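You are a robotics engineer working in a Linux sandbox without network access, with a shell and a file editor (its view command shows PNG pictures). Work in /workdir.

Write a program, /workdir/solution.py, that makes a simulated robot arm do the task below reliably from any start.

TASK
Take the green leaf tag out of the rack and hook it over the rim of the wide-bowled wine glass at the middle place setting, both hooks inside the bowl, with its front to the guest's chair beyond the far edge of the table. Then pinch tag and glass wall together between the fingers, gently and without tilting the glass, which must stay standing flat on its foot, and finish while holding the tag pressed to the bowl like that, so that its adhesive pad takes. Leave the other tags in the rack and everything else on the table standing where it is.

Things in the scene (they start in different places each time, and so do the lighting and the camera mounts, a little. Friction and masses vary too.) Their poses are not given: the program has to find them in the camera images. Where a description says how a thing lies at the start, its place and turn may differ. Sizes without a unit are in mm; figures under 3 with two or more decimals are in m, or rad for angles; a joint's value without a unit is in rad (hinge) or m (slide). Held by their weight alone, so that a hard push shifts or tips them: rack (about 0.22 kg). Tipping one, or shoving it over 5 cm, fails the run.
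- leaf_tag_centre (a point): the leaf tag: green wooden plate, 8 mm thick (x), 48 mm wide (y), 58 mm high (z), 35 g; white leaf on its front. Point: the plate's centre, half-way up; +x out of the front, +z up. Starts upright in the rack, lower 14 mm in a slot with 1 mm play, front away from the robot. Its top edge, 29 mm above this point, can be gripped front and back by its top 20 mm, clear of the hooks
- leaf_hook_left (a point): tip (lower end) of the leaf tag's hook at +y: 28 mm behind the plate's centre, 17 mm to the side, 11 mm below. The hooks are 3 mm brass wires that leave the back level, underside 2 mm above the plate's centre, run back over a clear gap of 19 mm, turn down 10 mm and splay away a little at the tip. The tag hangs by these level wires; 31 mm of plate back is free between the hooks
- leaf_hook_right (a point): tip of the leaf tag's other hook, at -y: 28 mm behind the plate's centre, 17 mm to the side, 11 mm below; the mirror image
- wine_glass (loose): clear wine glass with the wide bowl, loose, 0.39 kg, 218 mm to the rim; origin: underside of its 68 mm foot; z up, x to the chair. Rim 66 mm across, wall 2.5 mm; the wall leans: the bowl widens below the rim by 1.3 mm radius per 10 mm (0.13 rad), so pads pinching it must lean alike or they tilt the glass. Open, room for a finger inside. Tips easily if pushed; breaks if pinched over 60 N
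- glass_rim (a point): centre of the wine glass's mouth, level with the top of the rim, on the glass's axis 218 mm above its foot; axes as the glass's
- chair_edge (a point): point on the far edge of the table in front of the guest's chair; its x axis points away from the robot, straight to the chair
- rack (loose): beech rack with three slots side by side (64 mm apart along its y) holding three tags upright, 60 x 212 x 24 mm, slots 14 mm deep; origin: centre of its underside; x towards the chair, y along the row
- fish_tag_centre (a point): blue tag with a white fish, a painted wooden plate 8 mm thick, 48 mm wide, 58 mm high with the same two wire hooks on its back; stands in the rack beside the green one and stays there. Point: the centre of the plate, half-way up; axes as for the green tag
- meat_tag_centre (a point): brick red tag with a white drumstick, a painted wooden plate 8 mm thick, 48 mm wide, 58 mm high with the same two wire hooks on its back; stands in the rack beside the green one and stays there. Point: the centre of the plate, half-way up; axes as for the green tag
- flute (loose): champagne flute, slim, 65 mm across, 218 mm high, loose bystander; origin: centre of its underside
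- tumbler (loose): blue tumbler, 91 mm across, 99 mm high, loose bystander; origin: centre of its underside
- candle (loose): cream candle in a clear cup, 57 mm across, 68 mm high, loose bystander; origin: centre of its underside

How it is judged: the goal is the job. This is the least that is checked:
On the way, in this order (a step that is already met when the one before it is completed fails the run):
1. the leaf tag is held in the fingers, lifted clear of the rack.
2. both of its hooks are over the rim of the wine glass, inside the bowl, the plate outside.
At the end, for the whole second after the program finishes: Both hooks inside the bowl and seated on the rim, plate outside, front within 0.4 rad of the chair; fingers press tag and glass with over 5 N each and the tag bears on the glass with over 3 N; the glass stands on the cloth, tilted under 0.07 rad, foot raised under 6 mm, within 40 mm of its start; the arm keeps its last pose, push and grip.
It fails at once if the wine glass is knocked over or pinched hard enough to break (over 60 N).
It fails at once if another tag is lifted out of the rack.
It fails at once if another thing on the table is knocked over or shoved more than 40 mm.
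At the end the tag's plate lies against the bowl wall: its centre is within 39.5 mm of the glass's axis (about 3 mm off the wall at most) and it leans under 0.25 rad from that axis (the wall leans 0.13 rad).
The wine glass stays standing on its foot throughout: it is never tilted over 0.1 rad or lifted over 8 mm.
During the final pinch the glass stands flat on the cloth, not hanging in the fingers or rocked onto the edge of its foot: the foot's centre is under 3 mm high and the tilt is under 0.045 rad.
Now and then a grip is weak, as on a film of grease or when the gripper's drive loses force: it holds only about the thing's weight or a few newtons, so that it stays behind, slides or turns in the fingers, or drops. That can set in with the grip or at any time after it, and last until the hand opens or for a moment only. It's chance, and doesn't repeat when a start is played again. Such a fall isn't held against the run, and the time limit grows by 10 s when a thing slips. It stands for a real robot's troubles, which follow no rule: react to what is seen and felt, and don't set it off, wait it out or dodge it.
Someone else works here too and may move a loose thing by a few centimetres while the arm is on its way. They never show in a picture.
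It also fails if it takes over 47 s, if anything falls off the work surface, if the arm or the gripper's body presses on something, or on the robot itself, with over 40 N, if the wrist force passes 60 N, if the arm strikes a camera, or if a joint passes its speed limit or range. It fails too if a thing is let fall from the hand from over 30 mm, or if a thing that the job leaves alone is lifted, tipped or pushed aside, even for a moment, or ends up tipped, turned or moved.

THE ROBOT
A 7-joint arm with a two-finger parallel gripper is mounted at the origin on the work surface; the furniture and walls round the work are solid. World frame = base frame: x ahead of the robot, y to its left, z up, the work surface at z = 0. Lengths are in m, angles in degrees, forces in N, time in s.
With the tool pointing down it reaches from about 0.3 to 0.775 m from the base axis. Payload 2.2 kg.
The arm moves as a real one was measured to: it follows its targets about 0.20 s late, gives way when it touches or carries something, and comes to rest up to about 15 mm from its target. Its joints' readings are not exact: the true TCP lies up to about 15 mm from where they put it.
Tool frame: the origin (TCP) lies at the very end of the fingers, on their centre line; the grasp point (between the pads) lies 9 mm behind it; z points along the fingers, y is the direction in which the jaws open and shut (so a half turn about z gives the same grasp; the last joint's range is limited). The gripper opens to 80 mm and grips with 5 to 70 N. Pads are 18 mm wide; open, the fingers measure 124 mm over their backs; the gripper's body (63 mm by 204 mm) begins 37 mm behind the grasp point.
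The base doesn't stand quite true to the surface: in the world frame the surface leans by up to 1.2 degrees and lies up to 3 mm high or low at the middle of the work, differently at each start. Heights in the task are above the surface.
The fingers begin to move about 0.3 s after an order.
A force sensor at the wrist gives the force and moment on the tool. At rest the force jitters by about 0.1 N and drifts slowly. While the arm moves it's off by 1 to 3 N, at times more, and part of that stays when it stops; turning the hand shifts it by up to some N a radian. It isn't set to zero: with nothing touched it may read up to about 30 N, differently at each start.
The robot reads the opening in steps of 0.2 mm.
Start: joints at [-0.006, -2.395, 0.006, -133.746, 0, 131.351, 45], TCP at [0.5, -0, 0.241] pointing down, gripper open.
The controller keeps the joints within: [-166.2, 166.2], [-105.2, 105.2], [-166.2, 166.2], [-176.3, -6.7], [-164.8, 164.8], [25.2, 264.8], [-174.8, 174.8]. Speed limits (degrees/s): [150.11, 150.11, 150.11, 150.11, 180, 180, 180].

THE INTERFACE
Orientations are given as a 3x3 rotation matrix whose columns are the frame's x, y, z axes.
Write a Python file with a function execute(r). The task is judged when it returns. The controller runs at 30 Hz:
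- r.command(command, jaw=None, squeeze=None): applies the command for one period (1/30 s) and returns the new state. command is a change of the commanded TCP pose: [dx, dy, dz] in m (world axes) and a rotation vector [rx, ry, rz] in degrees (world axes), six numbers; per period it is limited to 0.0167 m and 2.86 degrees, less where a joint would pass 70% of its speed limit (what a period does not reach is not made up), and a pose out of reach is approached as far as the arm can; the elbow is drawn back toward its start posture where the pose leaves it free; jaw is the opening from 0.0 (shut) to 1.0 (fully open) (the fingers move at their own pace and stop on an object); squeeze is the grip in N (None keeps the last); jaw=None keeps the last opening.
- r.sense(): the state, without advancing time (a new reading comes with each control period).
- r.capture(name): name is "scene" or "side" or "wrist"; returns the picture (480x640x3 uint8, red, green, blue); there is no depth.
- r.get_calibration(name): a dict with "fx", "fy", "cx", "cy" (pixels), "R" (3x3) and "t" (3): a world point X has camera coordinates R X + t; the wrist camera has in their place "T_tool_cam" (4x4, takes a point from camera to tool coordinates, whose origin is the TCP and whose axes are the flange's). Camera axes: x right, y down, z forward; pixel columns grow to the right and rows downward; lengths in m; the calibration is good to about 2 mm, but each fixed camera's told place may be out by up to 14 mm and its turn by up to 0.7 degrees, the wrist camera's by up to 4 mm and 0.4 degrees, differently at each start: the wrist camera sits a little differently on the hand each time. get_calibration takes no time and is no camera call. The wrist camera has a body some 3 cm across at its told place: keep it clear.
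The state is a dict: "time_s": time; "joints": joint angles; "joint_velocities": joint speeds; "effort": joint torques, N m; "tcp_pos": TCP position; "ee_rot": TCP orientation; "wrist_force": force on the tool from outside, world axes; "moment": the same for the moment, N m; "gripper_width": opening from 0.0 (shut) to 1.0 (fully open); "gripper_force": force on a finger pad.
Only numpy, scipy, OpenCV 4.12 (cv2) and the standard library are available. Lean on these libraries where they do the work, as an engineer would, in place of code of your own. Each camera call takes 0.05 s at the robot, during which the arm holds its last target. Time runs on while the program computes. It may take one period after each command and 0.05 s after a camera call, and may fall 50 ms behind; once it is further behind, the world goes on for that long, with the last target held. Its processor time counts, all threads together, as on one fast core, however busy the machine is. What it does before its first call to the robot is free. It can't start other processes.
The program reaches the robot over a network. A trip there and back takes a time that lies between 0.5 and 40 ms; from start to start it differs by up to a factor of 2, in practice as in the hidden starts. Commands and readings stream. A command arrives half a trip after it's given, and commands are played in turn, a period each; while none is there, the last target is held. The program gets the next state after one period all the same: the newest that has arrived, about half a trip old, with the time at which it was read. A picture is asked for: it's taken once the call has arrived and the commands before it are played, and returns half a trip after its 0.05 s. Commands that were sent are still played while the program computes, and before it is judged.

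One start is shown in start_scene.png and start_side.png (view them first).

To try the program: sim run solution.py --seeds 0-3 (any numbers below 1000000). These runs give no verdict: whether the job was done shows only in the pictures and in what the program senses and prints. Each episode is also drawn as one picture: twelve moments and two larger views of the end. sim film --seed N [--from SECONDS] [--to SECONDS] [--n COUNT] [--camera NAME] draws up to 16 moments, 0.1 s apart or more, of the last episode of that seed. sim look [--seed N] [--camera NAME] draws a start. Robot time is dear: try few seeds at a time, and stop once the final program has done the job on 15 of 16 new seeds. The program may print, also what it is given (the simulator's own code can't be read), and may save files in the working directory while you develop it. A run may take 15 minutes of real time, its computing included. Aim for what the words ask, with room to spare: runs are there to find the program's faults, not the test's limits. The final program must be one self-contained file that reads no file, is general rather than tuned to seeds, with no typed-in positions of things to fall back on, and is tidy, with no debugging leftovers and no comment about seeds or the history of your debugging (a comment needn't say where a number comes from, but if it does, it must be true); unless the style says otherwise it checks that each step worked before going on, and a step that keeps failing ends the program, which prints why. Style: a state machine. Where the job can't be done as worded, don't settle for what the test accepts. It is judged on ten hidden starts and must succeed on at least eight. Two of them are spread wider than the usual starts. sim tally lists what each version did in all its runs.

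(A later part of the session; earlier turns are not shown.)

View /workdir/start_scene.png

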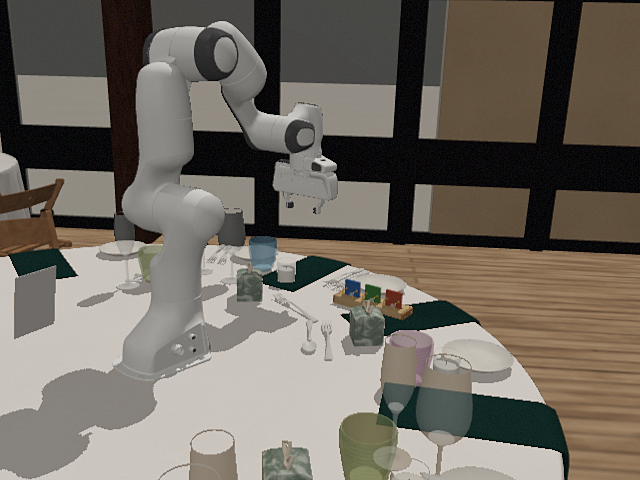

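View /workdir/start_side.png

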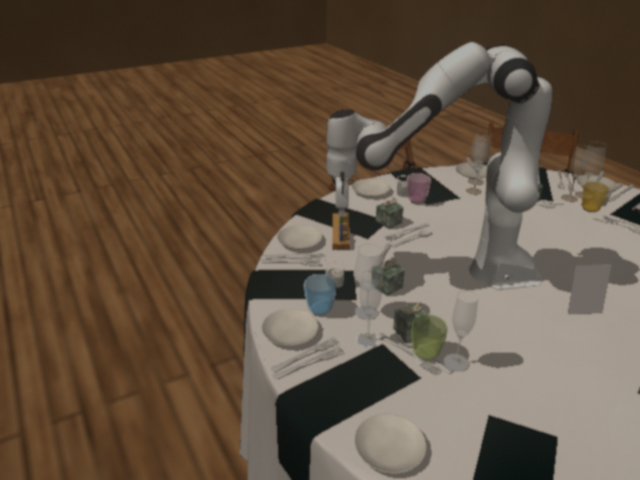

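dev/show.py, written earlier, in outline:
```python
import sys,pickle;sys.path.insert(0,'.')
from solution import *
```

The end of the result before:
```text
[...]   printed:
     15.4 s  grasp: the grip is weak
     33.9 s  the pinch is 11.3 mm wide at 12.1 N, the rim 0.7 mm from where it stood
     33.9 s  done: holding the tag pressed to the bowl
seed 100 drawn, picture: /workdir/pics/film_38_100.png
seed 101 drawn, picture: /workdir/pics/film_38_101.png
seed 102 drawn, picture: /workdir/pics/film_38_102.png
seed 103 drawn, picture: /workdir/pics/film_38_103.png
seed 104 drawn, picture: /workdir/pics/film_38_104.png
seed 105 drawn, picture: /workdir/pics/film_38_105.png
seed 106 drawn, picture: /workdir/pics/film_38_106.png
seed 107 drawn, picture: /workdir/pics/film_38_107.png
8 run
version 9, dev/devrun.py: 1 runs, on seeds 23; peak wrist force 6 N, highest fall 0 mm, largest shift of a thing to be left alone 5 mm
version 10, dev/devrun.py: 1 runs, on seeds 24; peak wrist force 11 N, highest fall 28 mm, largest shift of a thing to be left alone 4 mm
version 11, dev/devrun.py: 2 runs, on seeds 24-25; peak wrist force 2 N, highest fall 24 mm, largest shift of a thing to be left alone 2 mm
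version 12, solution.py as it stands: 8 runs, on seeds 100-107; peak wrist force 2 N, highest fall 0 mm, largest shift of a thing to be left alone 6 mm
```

```bash
cd /workdir; sim tally; python3 - <<'E'
import pickle,numpy as np
np.set_printoptions(precision=1,suppress=True,linewidth=200)
for n in (15,25):
  L=pickle.load(open(f'data/run{n}.pkl','rb'));t0=[d['t'] for d in L['views'] if d['state']=='grasp'][-1]
  print(n)
  for s,r,c in L['steps'][::2]:
    if t0-.6<s['time_s']<t0+1.9: print('%.2f'%s['time_s'],s['tcp_pos']*1e3,r[0]*1e3,s['wrist_force'],'%.1f'%(s['gripper_width']*80))
E
```

View /workdir/pics/film_38_106.png

```text
version 1, dev/explore.py: 2 runs, on seeds 0-1; peak wrist force 1 N, highest fall 0 mm, largest shift of a thing to be left alone 0 mm
version 2, dev/servo.py: 1 runs, on seeds 0; peak wrist force 2 N, highest fall 0 mm, largest shift of a thing to be left alone 0 mm
version 3, dev/devrun.py: 1 runs, on seeds 0; peak wrist force 2 N, highest fall 0 mm, largest shift of a thing to be left alone 3 mm
version 4, dev/devrun.py: 4 runs, on seeds 1-4; peak wrist force 2 N, highest fall 0 mm, largest shift of a thing to be left alone 3 mm
version 5, dev/devrun.py: 5 runs, on seeds 5-8,21; peak wrist force 2 N, highest fall 0 mm, largest shift of a thing to be left alone 2 mm
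version 6, dev/devrun.py: 7 runs, on seeds 5,9-14; peak wrist force 2 N, highest fall 0 mm, largest shift of a thing to be left alone 5 mm
version 7, dev/devrun.py: 5 runs, on seeds 15-19; peak wrist force 2 N, highest fall 200 mm, largest shift of a thing to be left alone 2 mm
version 8, dev/devrun.py: 1 runs, on seeds 22; peak wrist force 3 N, highest fall 0 mm, largest shift of a thing to be left alone 2 mm
version 9, dev/devrun.py: 1 runs, on seeds 23; peak wrist force 6 N, highest fall 0 mm, largest shift of a thing to be left alone 5 mm
version 10, dev/devrun.py: 1 runs, on seeds 24; peak wrist force 11 N, highest fall 28 mm, largest shift of a thing to be left alone 4 mm
version 11, dev/devrun.py: 2 runs, on seeds 24-25; peak wrist force 2 N, highest fall 24 mm, largest shift of a thing to be left alone 2 mm
version 12, solution.py as it stands: 8 runs, on seeds 100-107; peak wrist force 2 N, highest fall 0 mm, largest shift of a thing to be left alone 6 mm
15
10.81 [497.4 -83.3  56.9] [497.1 -83.4  56.7] [-2.8 34.1  9.1] 28.0
10.88 [497.3 -83.3  56.9] [497.1 -83.4  56.7] [-2.7 34.4  9.7] 28.0
10.94 [497.3 -83.3  56.9] [497.1 -83.4  56.7] [-2.8 34.2  9.7] 24.7
11.01 [497.4 -83.2  56.9] [497.1 -83.4  56.7] [-2.6 34.4  9.5] 18.7
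11.07 [497.3 -83.4  56.9] [497.1 -83.4  56.7] [-2.8 34.6  9.8] 12.3
11.14 [497.3 -83.5  57. ] [497.1 -83.4  56.7] [-2.4 34.5  9.2] 7.8
11.21 [497.3 -83.5  57. ] [497.1 -83.4  56.7] [-2.6 34.3  9.1] 7.8
11.28 [497.4 -83.5  57. ] [497.1 -83.4  56.7] [-2.6 34.4  9.6] 7.8
11.43 [497.4 -83.4  57.1] [497.1 -83.4  56.8] [-2.6 34.3  9.5] 7.8
11.49 [497.4 -83.4  57.1] [497.1 -83.4  57.7] [-2.9 34.3  9.3] 7.8
11.56 [497.4 -83.5  57.1] [497.1 -83.4  59.3] [-2.8 34.2  9.3] 7.8
11.62 [497.1 -83.5  57.2] [497.1 -83.3  61.2] [-3.  34.2  8.7] 7.8
11.69 [496.7 -83.3  57.8] [497.1 -83.3  63.1] [-3.  33.8  8.9] 7.8
11.76 [496.6 -83.1  59.1] [497.1 -83.3  64.9] [-2.9 34.8  8.6] 7.8
11.82 [496.7 -83.   61.1] [497.1 -83.3  66.2] [-2.6 34.   8.8] 7.8
11.89 [497.  -82.7  63.3] [497.1 -83.3  66.7] [-2.2 33.9  8.9] 7.8
11.96 [497.2 -82.6  65.5] [497.1 -83.3  66.7] [-2.6 33.5  9.3] 7.8
12.03 [497.4 -83.1  67. ] [497.1 -83.3  66.7] [-3.  33.9  9.5] 7.8
12.09 [497.6 -83.6  67.1] [497.1 -83.3  66.7] [-2.7 33.8  8.8] 7.8
12.16 [497.5 -83.7  67. ] [497.1 -83.3  66.7] [-2.9 34.2  8.9] 7.8
12.31 [497.5 -83.6  67. ] [497.1 -83.2  67.7] [-3.1 34.2  9.3] 7.8
12.38 [497.5 -83.6  67. ] [497.1 -83.2  70.3] [-3.  34.2  9. ] 7.8
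12.44 [497.2 -83.4  67.2] [497.  -83.1  73.7] [-2.9 34.4  8.5] 7.8
12.51 [496.8 -83.1  68.4] [497.  -83.1  77. ] [-2.6 34.2  8.9] 7.8
12.57 [496.6 -82.7  70.8] [497.  -83.1  79.6] [-2.4 34.   8.9] 7.8
12.64 [496.8 -82.5  74.2] [497.  -83.   80.7] [-2.5 34.   8.7] 7.8
12.71 [497.1 -82.2  77.9] [497.  -83.   82.9] [-2.8 34.4  9.5] 7.8
12.78 [497.4 -82.3  81. ] [497.  -83.   89.2] [-2.6 34.8  9.4] 7.8
12.84 [497.2 -82.4  83.5] [497. -83.  99.] [-2.6 34.4  9.1] 7.8
12.91 [496.7 -82.3  87.1] [497.  -83.  111.8] [-2.5 34.   8.3] 7.8
12.97 [496.5 -82.2  93.5] [497.  -83.  127.1] [-2.8 35.6  8.4] 7.8
13.04 [496.5 -82.1 103.5] [497.  -83.  144.2] [-3.  33.3  8.8] 7.8
13.11 [496.5 -82.1 117.1] [497.  -83.  162.7] [-2.6 32.7  9.1] 7.8
13.18 [496.2 -82.1 133.9] [497. -83. 182.] [-3.  33.4  8.1] 7.8
13.24 [495.6 -82.2 153. ] [497.  -83.  201.6] [-2.3 33.8  8.9] 7.8
25
10.08 [ 458.4 -253.3   53. ] [ 458.  -253.1   52.5] [-2.7 -3.4  6.8] 28.0
10.15 [ 458.3 -253.4   53. ] [ 458.  -253.1   52.5] [-3.  -3.2  6.7] 28.0
10.22 [ 458.5 -253.1   53. ] [ 458.  -253.1   52.5] [-3.  -3.5  7.1] 25.3
10.28 [ 458.6 -253.    53.1] [ 458.  -253.1   52.5] [-2.8 -3.3  6.7] 19.5
10.35 [ 458.5 -253.2   53.1] [ 458.  -253.1   52.5] [-3.  -3.4  6.9] 13.2
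10.42 [ 458.4 -253.3   53.1] [ 458.  -253.1   52.5] [-3.1 -3.4  6.4] 7.8
10.48 [ 458.4 -253.4   53.1] [ 458.  -253.1   52.5] [-3.1 -3.2  6.7] 7.8
10.55 [ 458.4 -253.3   53.1] [ 458.  -253.1   52.5] [-3.1 -3.5  6.5] 7.8
10.76 [ 458.5 -253.2   53.2] [ 458.  -253.1   52.7] [-3.  -3.6  6.6] 7.8
10.82 [ 458.5 -253.2   53.2] [ 458.  -253.1   53.6] [-2.9 -3.5  6.5] 7.8
10.89 [ 458.4 -253.3   53.2] [ 458.  -253.1   55.1] [-2.5 -3.6  6.6] 7.8
10.96 [ 458.1 -253.4   53.2] [ 458. -253.   57.] [-2.3 -3.3  6.1] 7.8
11.03 [ 457.7 -253.3   53.7] [ 457.9 -253.    59. ] [-2.4 -2.8  5.8] 7.8
11.09 [ 457.8 -253.3   55. ] [ 457.9 -253.    60.8] [-2.8 -2.8  6.3] 7.8
11.16 [ 458.  -253.    56.8] [ 457.9 -253.    62. ] [-2.6 -3.1  6.7] 7.8
11.22 [ 458.3 -252.6   59. ] [ 457.9 -252.9   62.5] [-3.  -3.1  6.5] 7.8
11.29 [ 458.5 -252.7   61.1] [ 457.9 -252.9   62.5] [-2.7 -3.8  6.2] 7.8
11.36 [ 458.4 -253.1   62.7] [ 457.9 -252.9   62.5] [-2.9 -2.8  7.1] 7.8
11.43 [ 458.3 -253.7   62.8] [ 457.9 -252.9   62.5] [-3.  -3.6  6. ] 7.8
11.49 [ 458.1 -253.9   62.7] [ 457.9 -252.9   62.5] [-3.2 -3.1  6.7] 7.8
11.65 [ 458.1 -253.6   62.7] [ 457.9 -252.9   63.6] [-2.8 -3.4  6.7] 7.8
11.72 [ 458.2 -253.6   62.7] [ 457.8 -252.9   66.2] [-2.5 -3.1  6.5] 7.8
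11.78 [ 457.9 -253.4   62.8] [ 457.8 -252.8   69.5] [-2.7 -3.5  5.6] 7.8
11.85 [ 457.5 -253.    63.9] [ 457.8 -252.7   72.9] [-2.  -3.3  5.7] 7.8
11.92 [ 457.4 -252.8   66.2] [ 457.7 -252.7   75.5] [-2.  -3.5  6.1] 7.8
11.98 [ 457.5 -252.7   69.7] [ 457.7 -252.7   76.5] [-3.  -3.6  5.8] 7.8
12.05 [ 457.7 -252.6   73.4] [ 457.7 -252.7   78.8] [-3.5 -4.   6.4] 7.8
12.12 [ 457.9 -252.6   76.7] [ 457.7 -252.7   85.2] [-2.8 -3.3  6.1] 7.8
12.18 [ 457.8 -252.4   79.2] [ 457.7 -252.7   95.2] [-2.8 -3.9  5.6] 7.8
12.25 [ 457.5 -251.9   82.7] [ 457.7 -252.7  108.2] [-2.4 -2.9  5.5] 7.8
12.32 [ 457.4 -251.4   88.7] [ 457.7 -252.7  123.8] [-2.7 -2.7  5.6] 7.8
12.38 [ 457.4 -251.    98.3] [ 457.7 -252.7  141.2] [-4.1 -2.4  4.2] 7.8
12.45 [ 457.4 -250.6  111.7] [ 457.7 -252.7  160.1] [-3.6 -3.7  5. ] 7.8
12.52 [ 457.1 -250.3  128.4] [ 457.7 -252.7  179.8] [-1.9 -3.   4. ] 7.8
```

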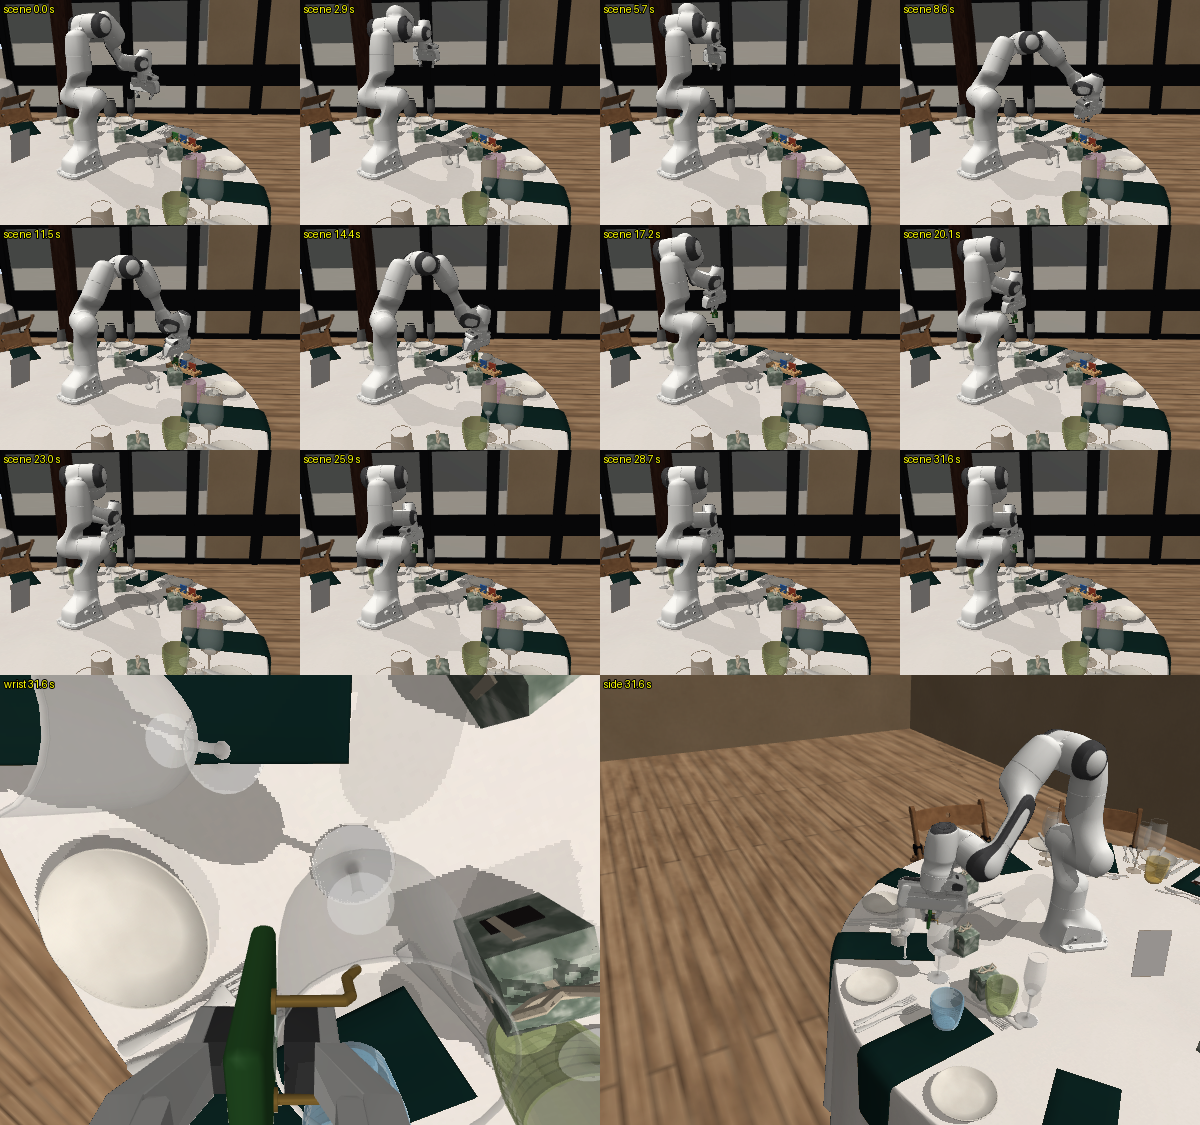

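```bash
cd /workdir; cat > dev/shift.py <<'E'
import sys,subprocess;sys.path.insert(0,'dev')
from show import *
o=[]
for a in sys.argv[1:]:
    n,seed=a.split(':');L,V=load(n)
    f=subprocess.run(['sim','look','--seed',seed,'--camera','scene'],capture_output=True,text=True).stdout.split()[-1]
    A=cv2.imread(f).astype('f4');B=L['end']['scene'][:,:,::-1].astype('f4')
    c=L['cal']['scene'];tag=[d['tag'][0] for d in L['views'] if d['tag']][-1];h=np.array(c['R'])@tag+c['t'];u,v=(h[:2]/h[2]*c['fx']+[c['cx'],c['cy']]).astype(int)
    z=lambda I:cv2.resize(I[v-35:v+35,u-80:u+80],None,fx=4,fy=4,interpolation=cv2.INTER_CUBIC)
    o.append(np.hstack([z(A),z(B),z(128+(B-A)*2)]))
cv2.imwrite('a.png',np.clip(np.vstack(o),0,255).astype('u1'))
E
python3 dev/shift.py 10:5 13:10 14:11 11:12 15:13 16:14 23:23
```

View /workdir/a.png

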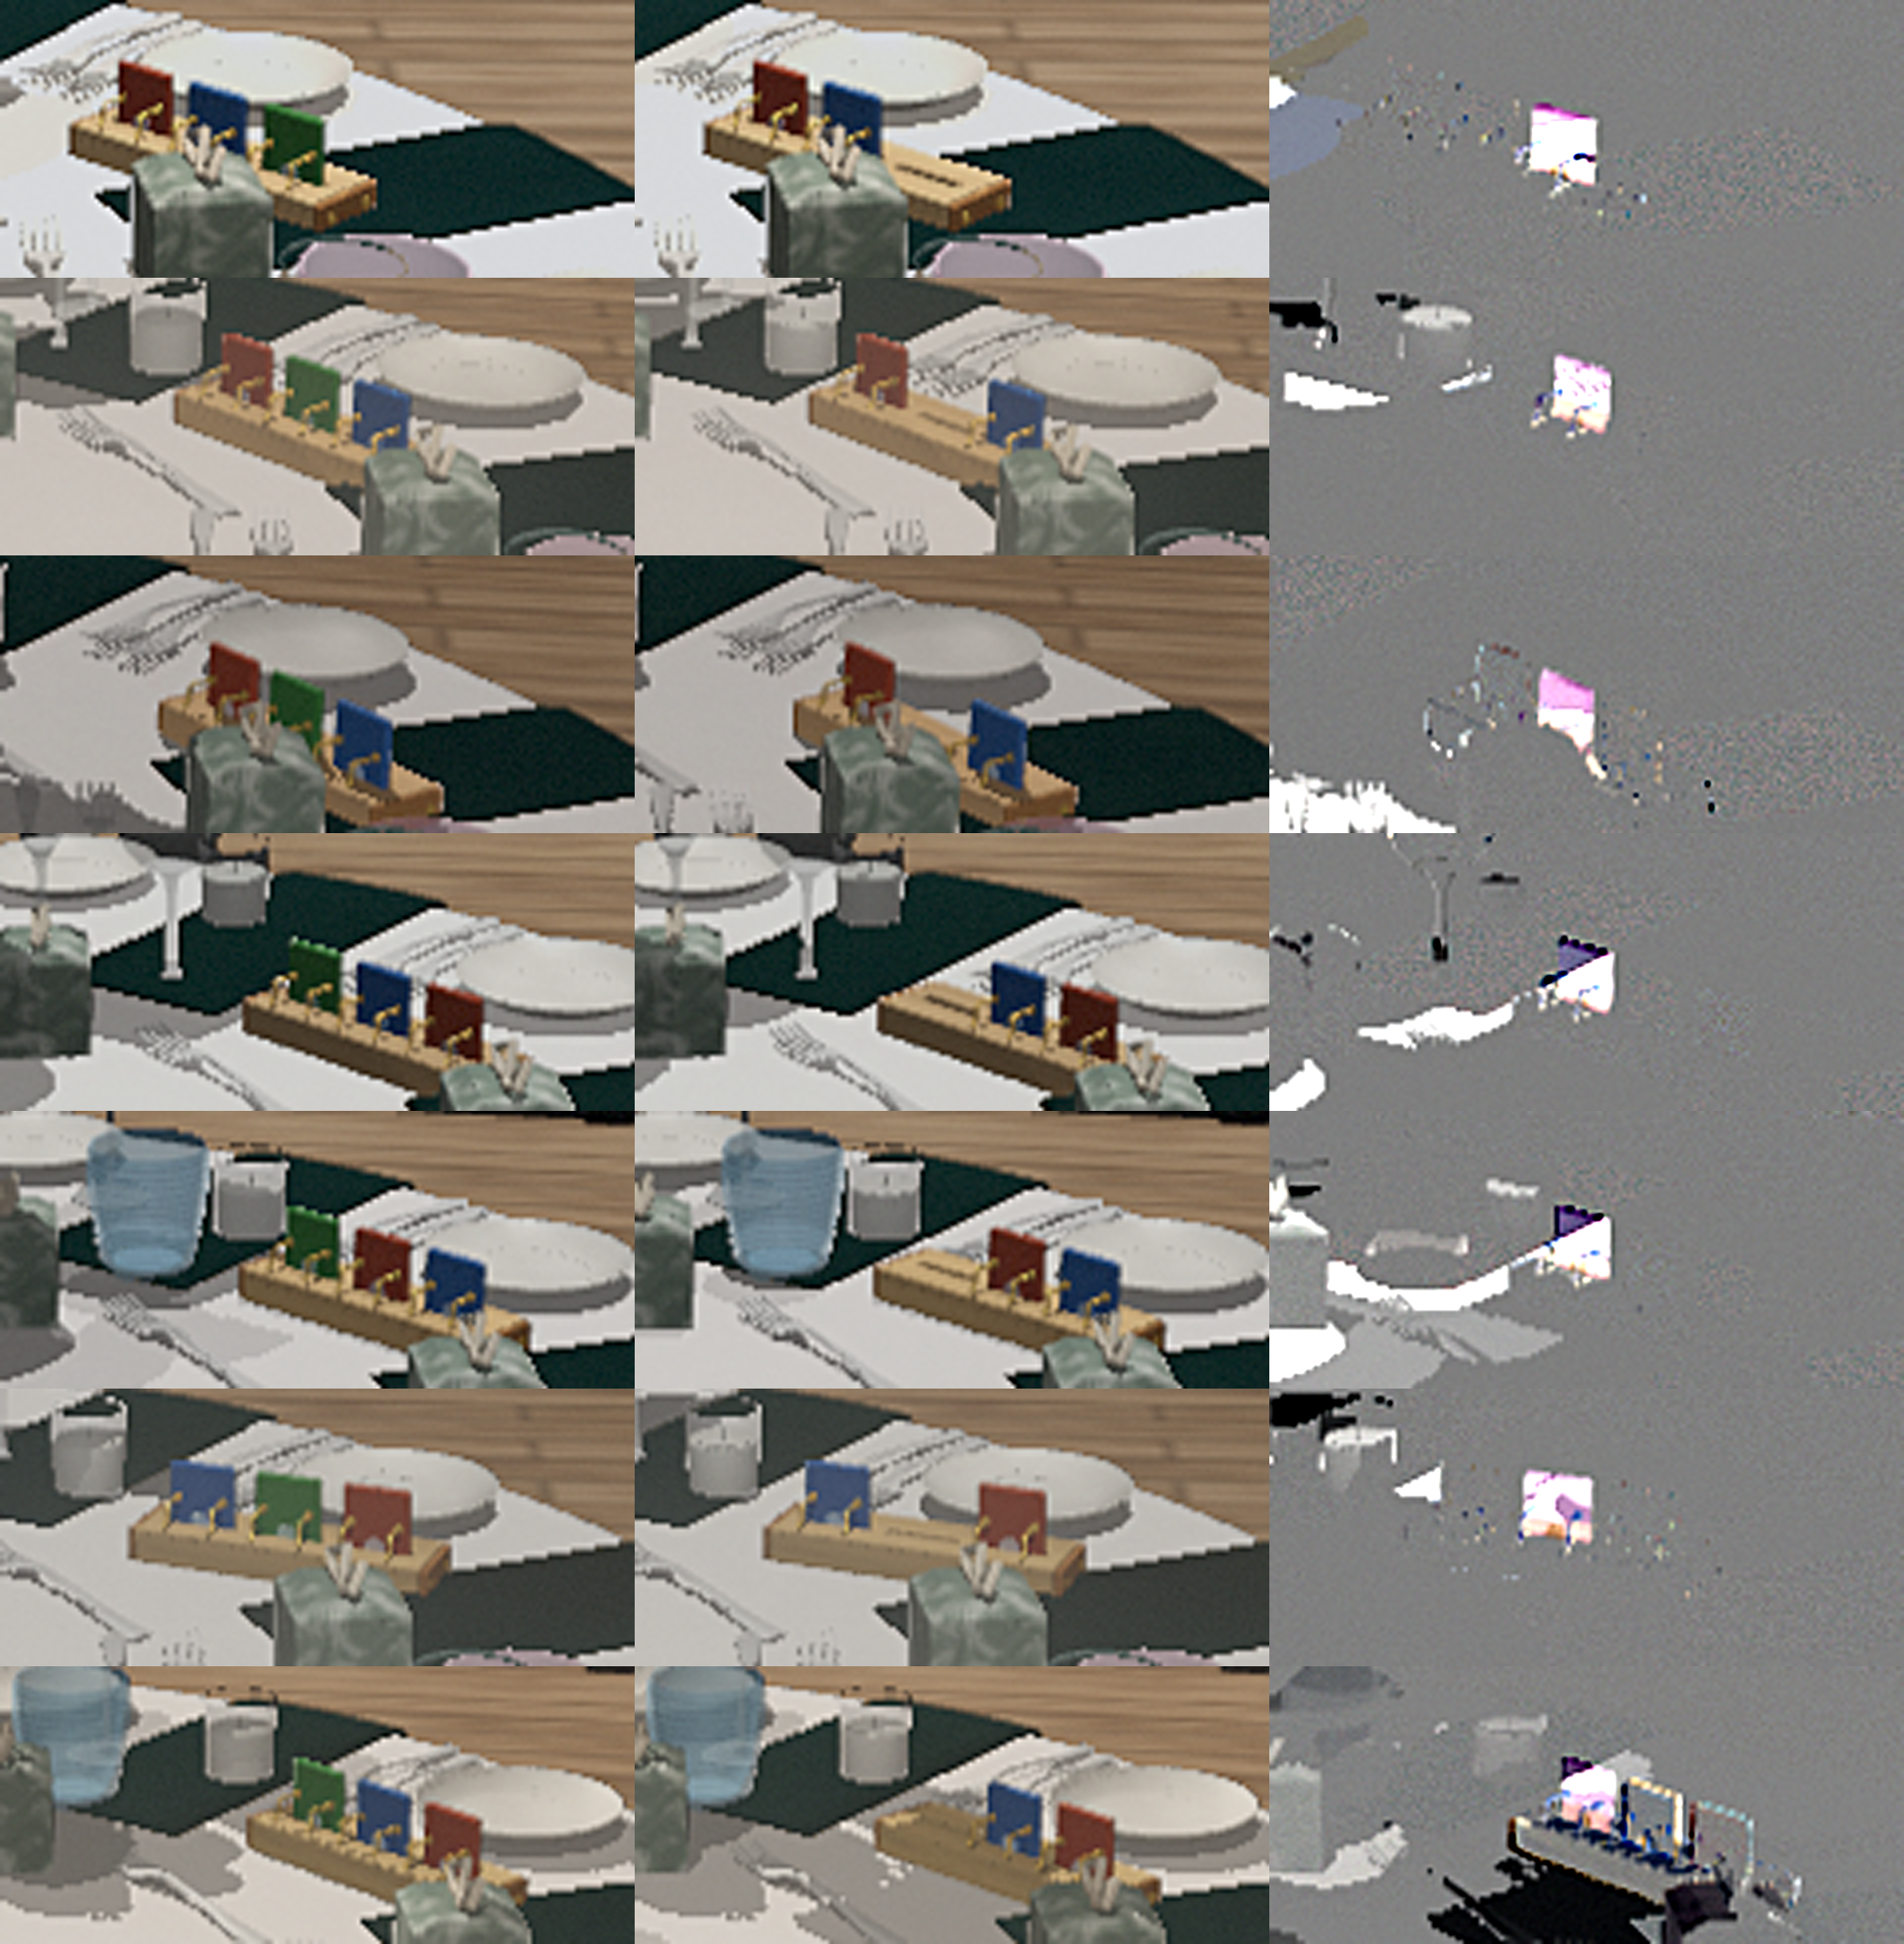

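```bash
cd /workdir; python3 - <<'E'
import pickle,numpy as np
np.set_printoptions(precision=1,suppress=True,linewidth=200)
for n in (6,7,8,9,10,11,13,14,15,16,25,26):
  L=pickle.load(open(f'data/run{n}.pkl','rb'));d=[d for d in L['views'] if d['state']=='grasp'][-1];t0=d['t'];z0=d['s']['tcp_pos'][2]
  S=[s for s,_,_ in L['steps']];F0=np.mean([s['wrist_force'] for s in S if t0-.8<s['time_s']<t0-.4],0)
  F=np.array([s['wrist_force']-F0 for s in S if t0<s['time_s']<t0+2 and s['tcp_pos'][2]<z0+.02]);k=np.convolve(F[:,2],np.ones(5)/5,'valid')
  print(n,'min Fz',k.min().round(2),'mean',F.mean(0))
E
for s in 100:23.8 101:25.7 102:23.3 103:26.6 104:22.4 105:23.1 106:30.2 107:33.9; do e=${s#*:}; sim film --seed ${s%:*} --from $(python3 -c "print($e-3.3)") --to $e --n 12 --camera wrist; done
```

```text
6 min Fz -1.07 mean [-0.   0.3 -0.4]
7 min Fz -0.68 mean [ 0.1  0.1 -0.3]
8 min Fz -0.64 mean [-0.  -0.2 -0.3]
9 min Fz -0.75 mean [-0.1  0.1 -0.4]
10 min Fz -0.92 mean [ 0.  -0.3 -0.5]
11 min Fz -1.08 mean [-0.1  0.1 -0.5]
13 min Fz -0.71 mean [ 0.1 -0.1 -0.2]
14 min Fz -0.79 mean [-0.2  0.2 -0.4]
15 min Fz -0.92 mean [ 0.  -0.  -0.7]
16 min Fz -1.09 mean [ 0.2 -0.6 -0.7]
25 min Fz -1.03 mean [-0.1 -0.2 -0.5]
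26 min Fz -0.75 mean [ 0.1  0.  -0.3]
picture: /workdir/pics/part_0_100.png
picture: /workdir/pics/part_1_101.png
picture: /workdir/pics/part_2_102.png
picture: /workdir/pics/part_3_103.png
picture: /workdir/pics/part_4_104.png
picture: /workdir/pics/part_5_105.png
picture: /workdir/pics/part_6_106.png
picture: /workdir/pics/part_7_107.png
```

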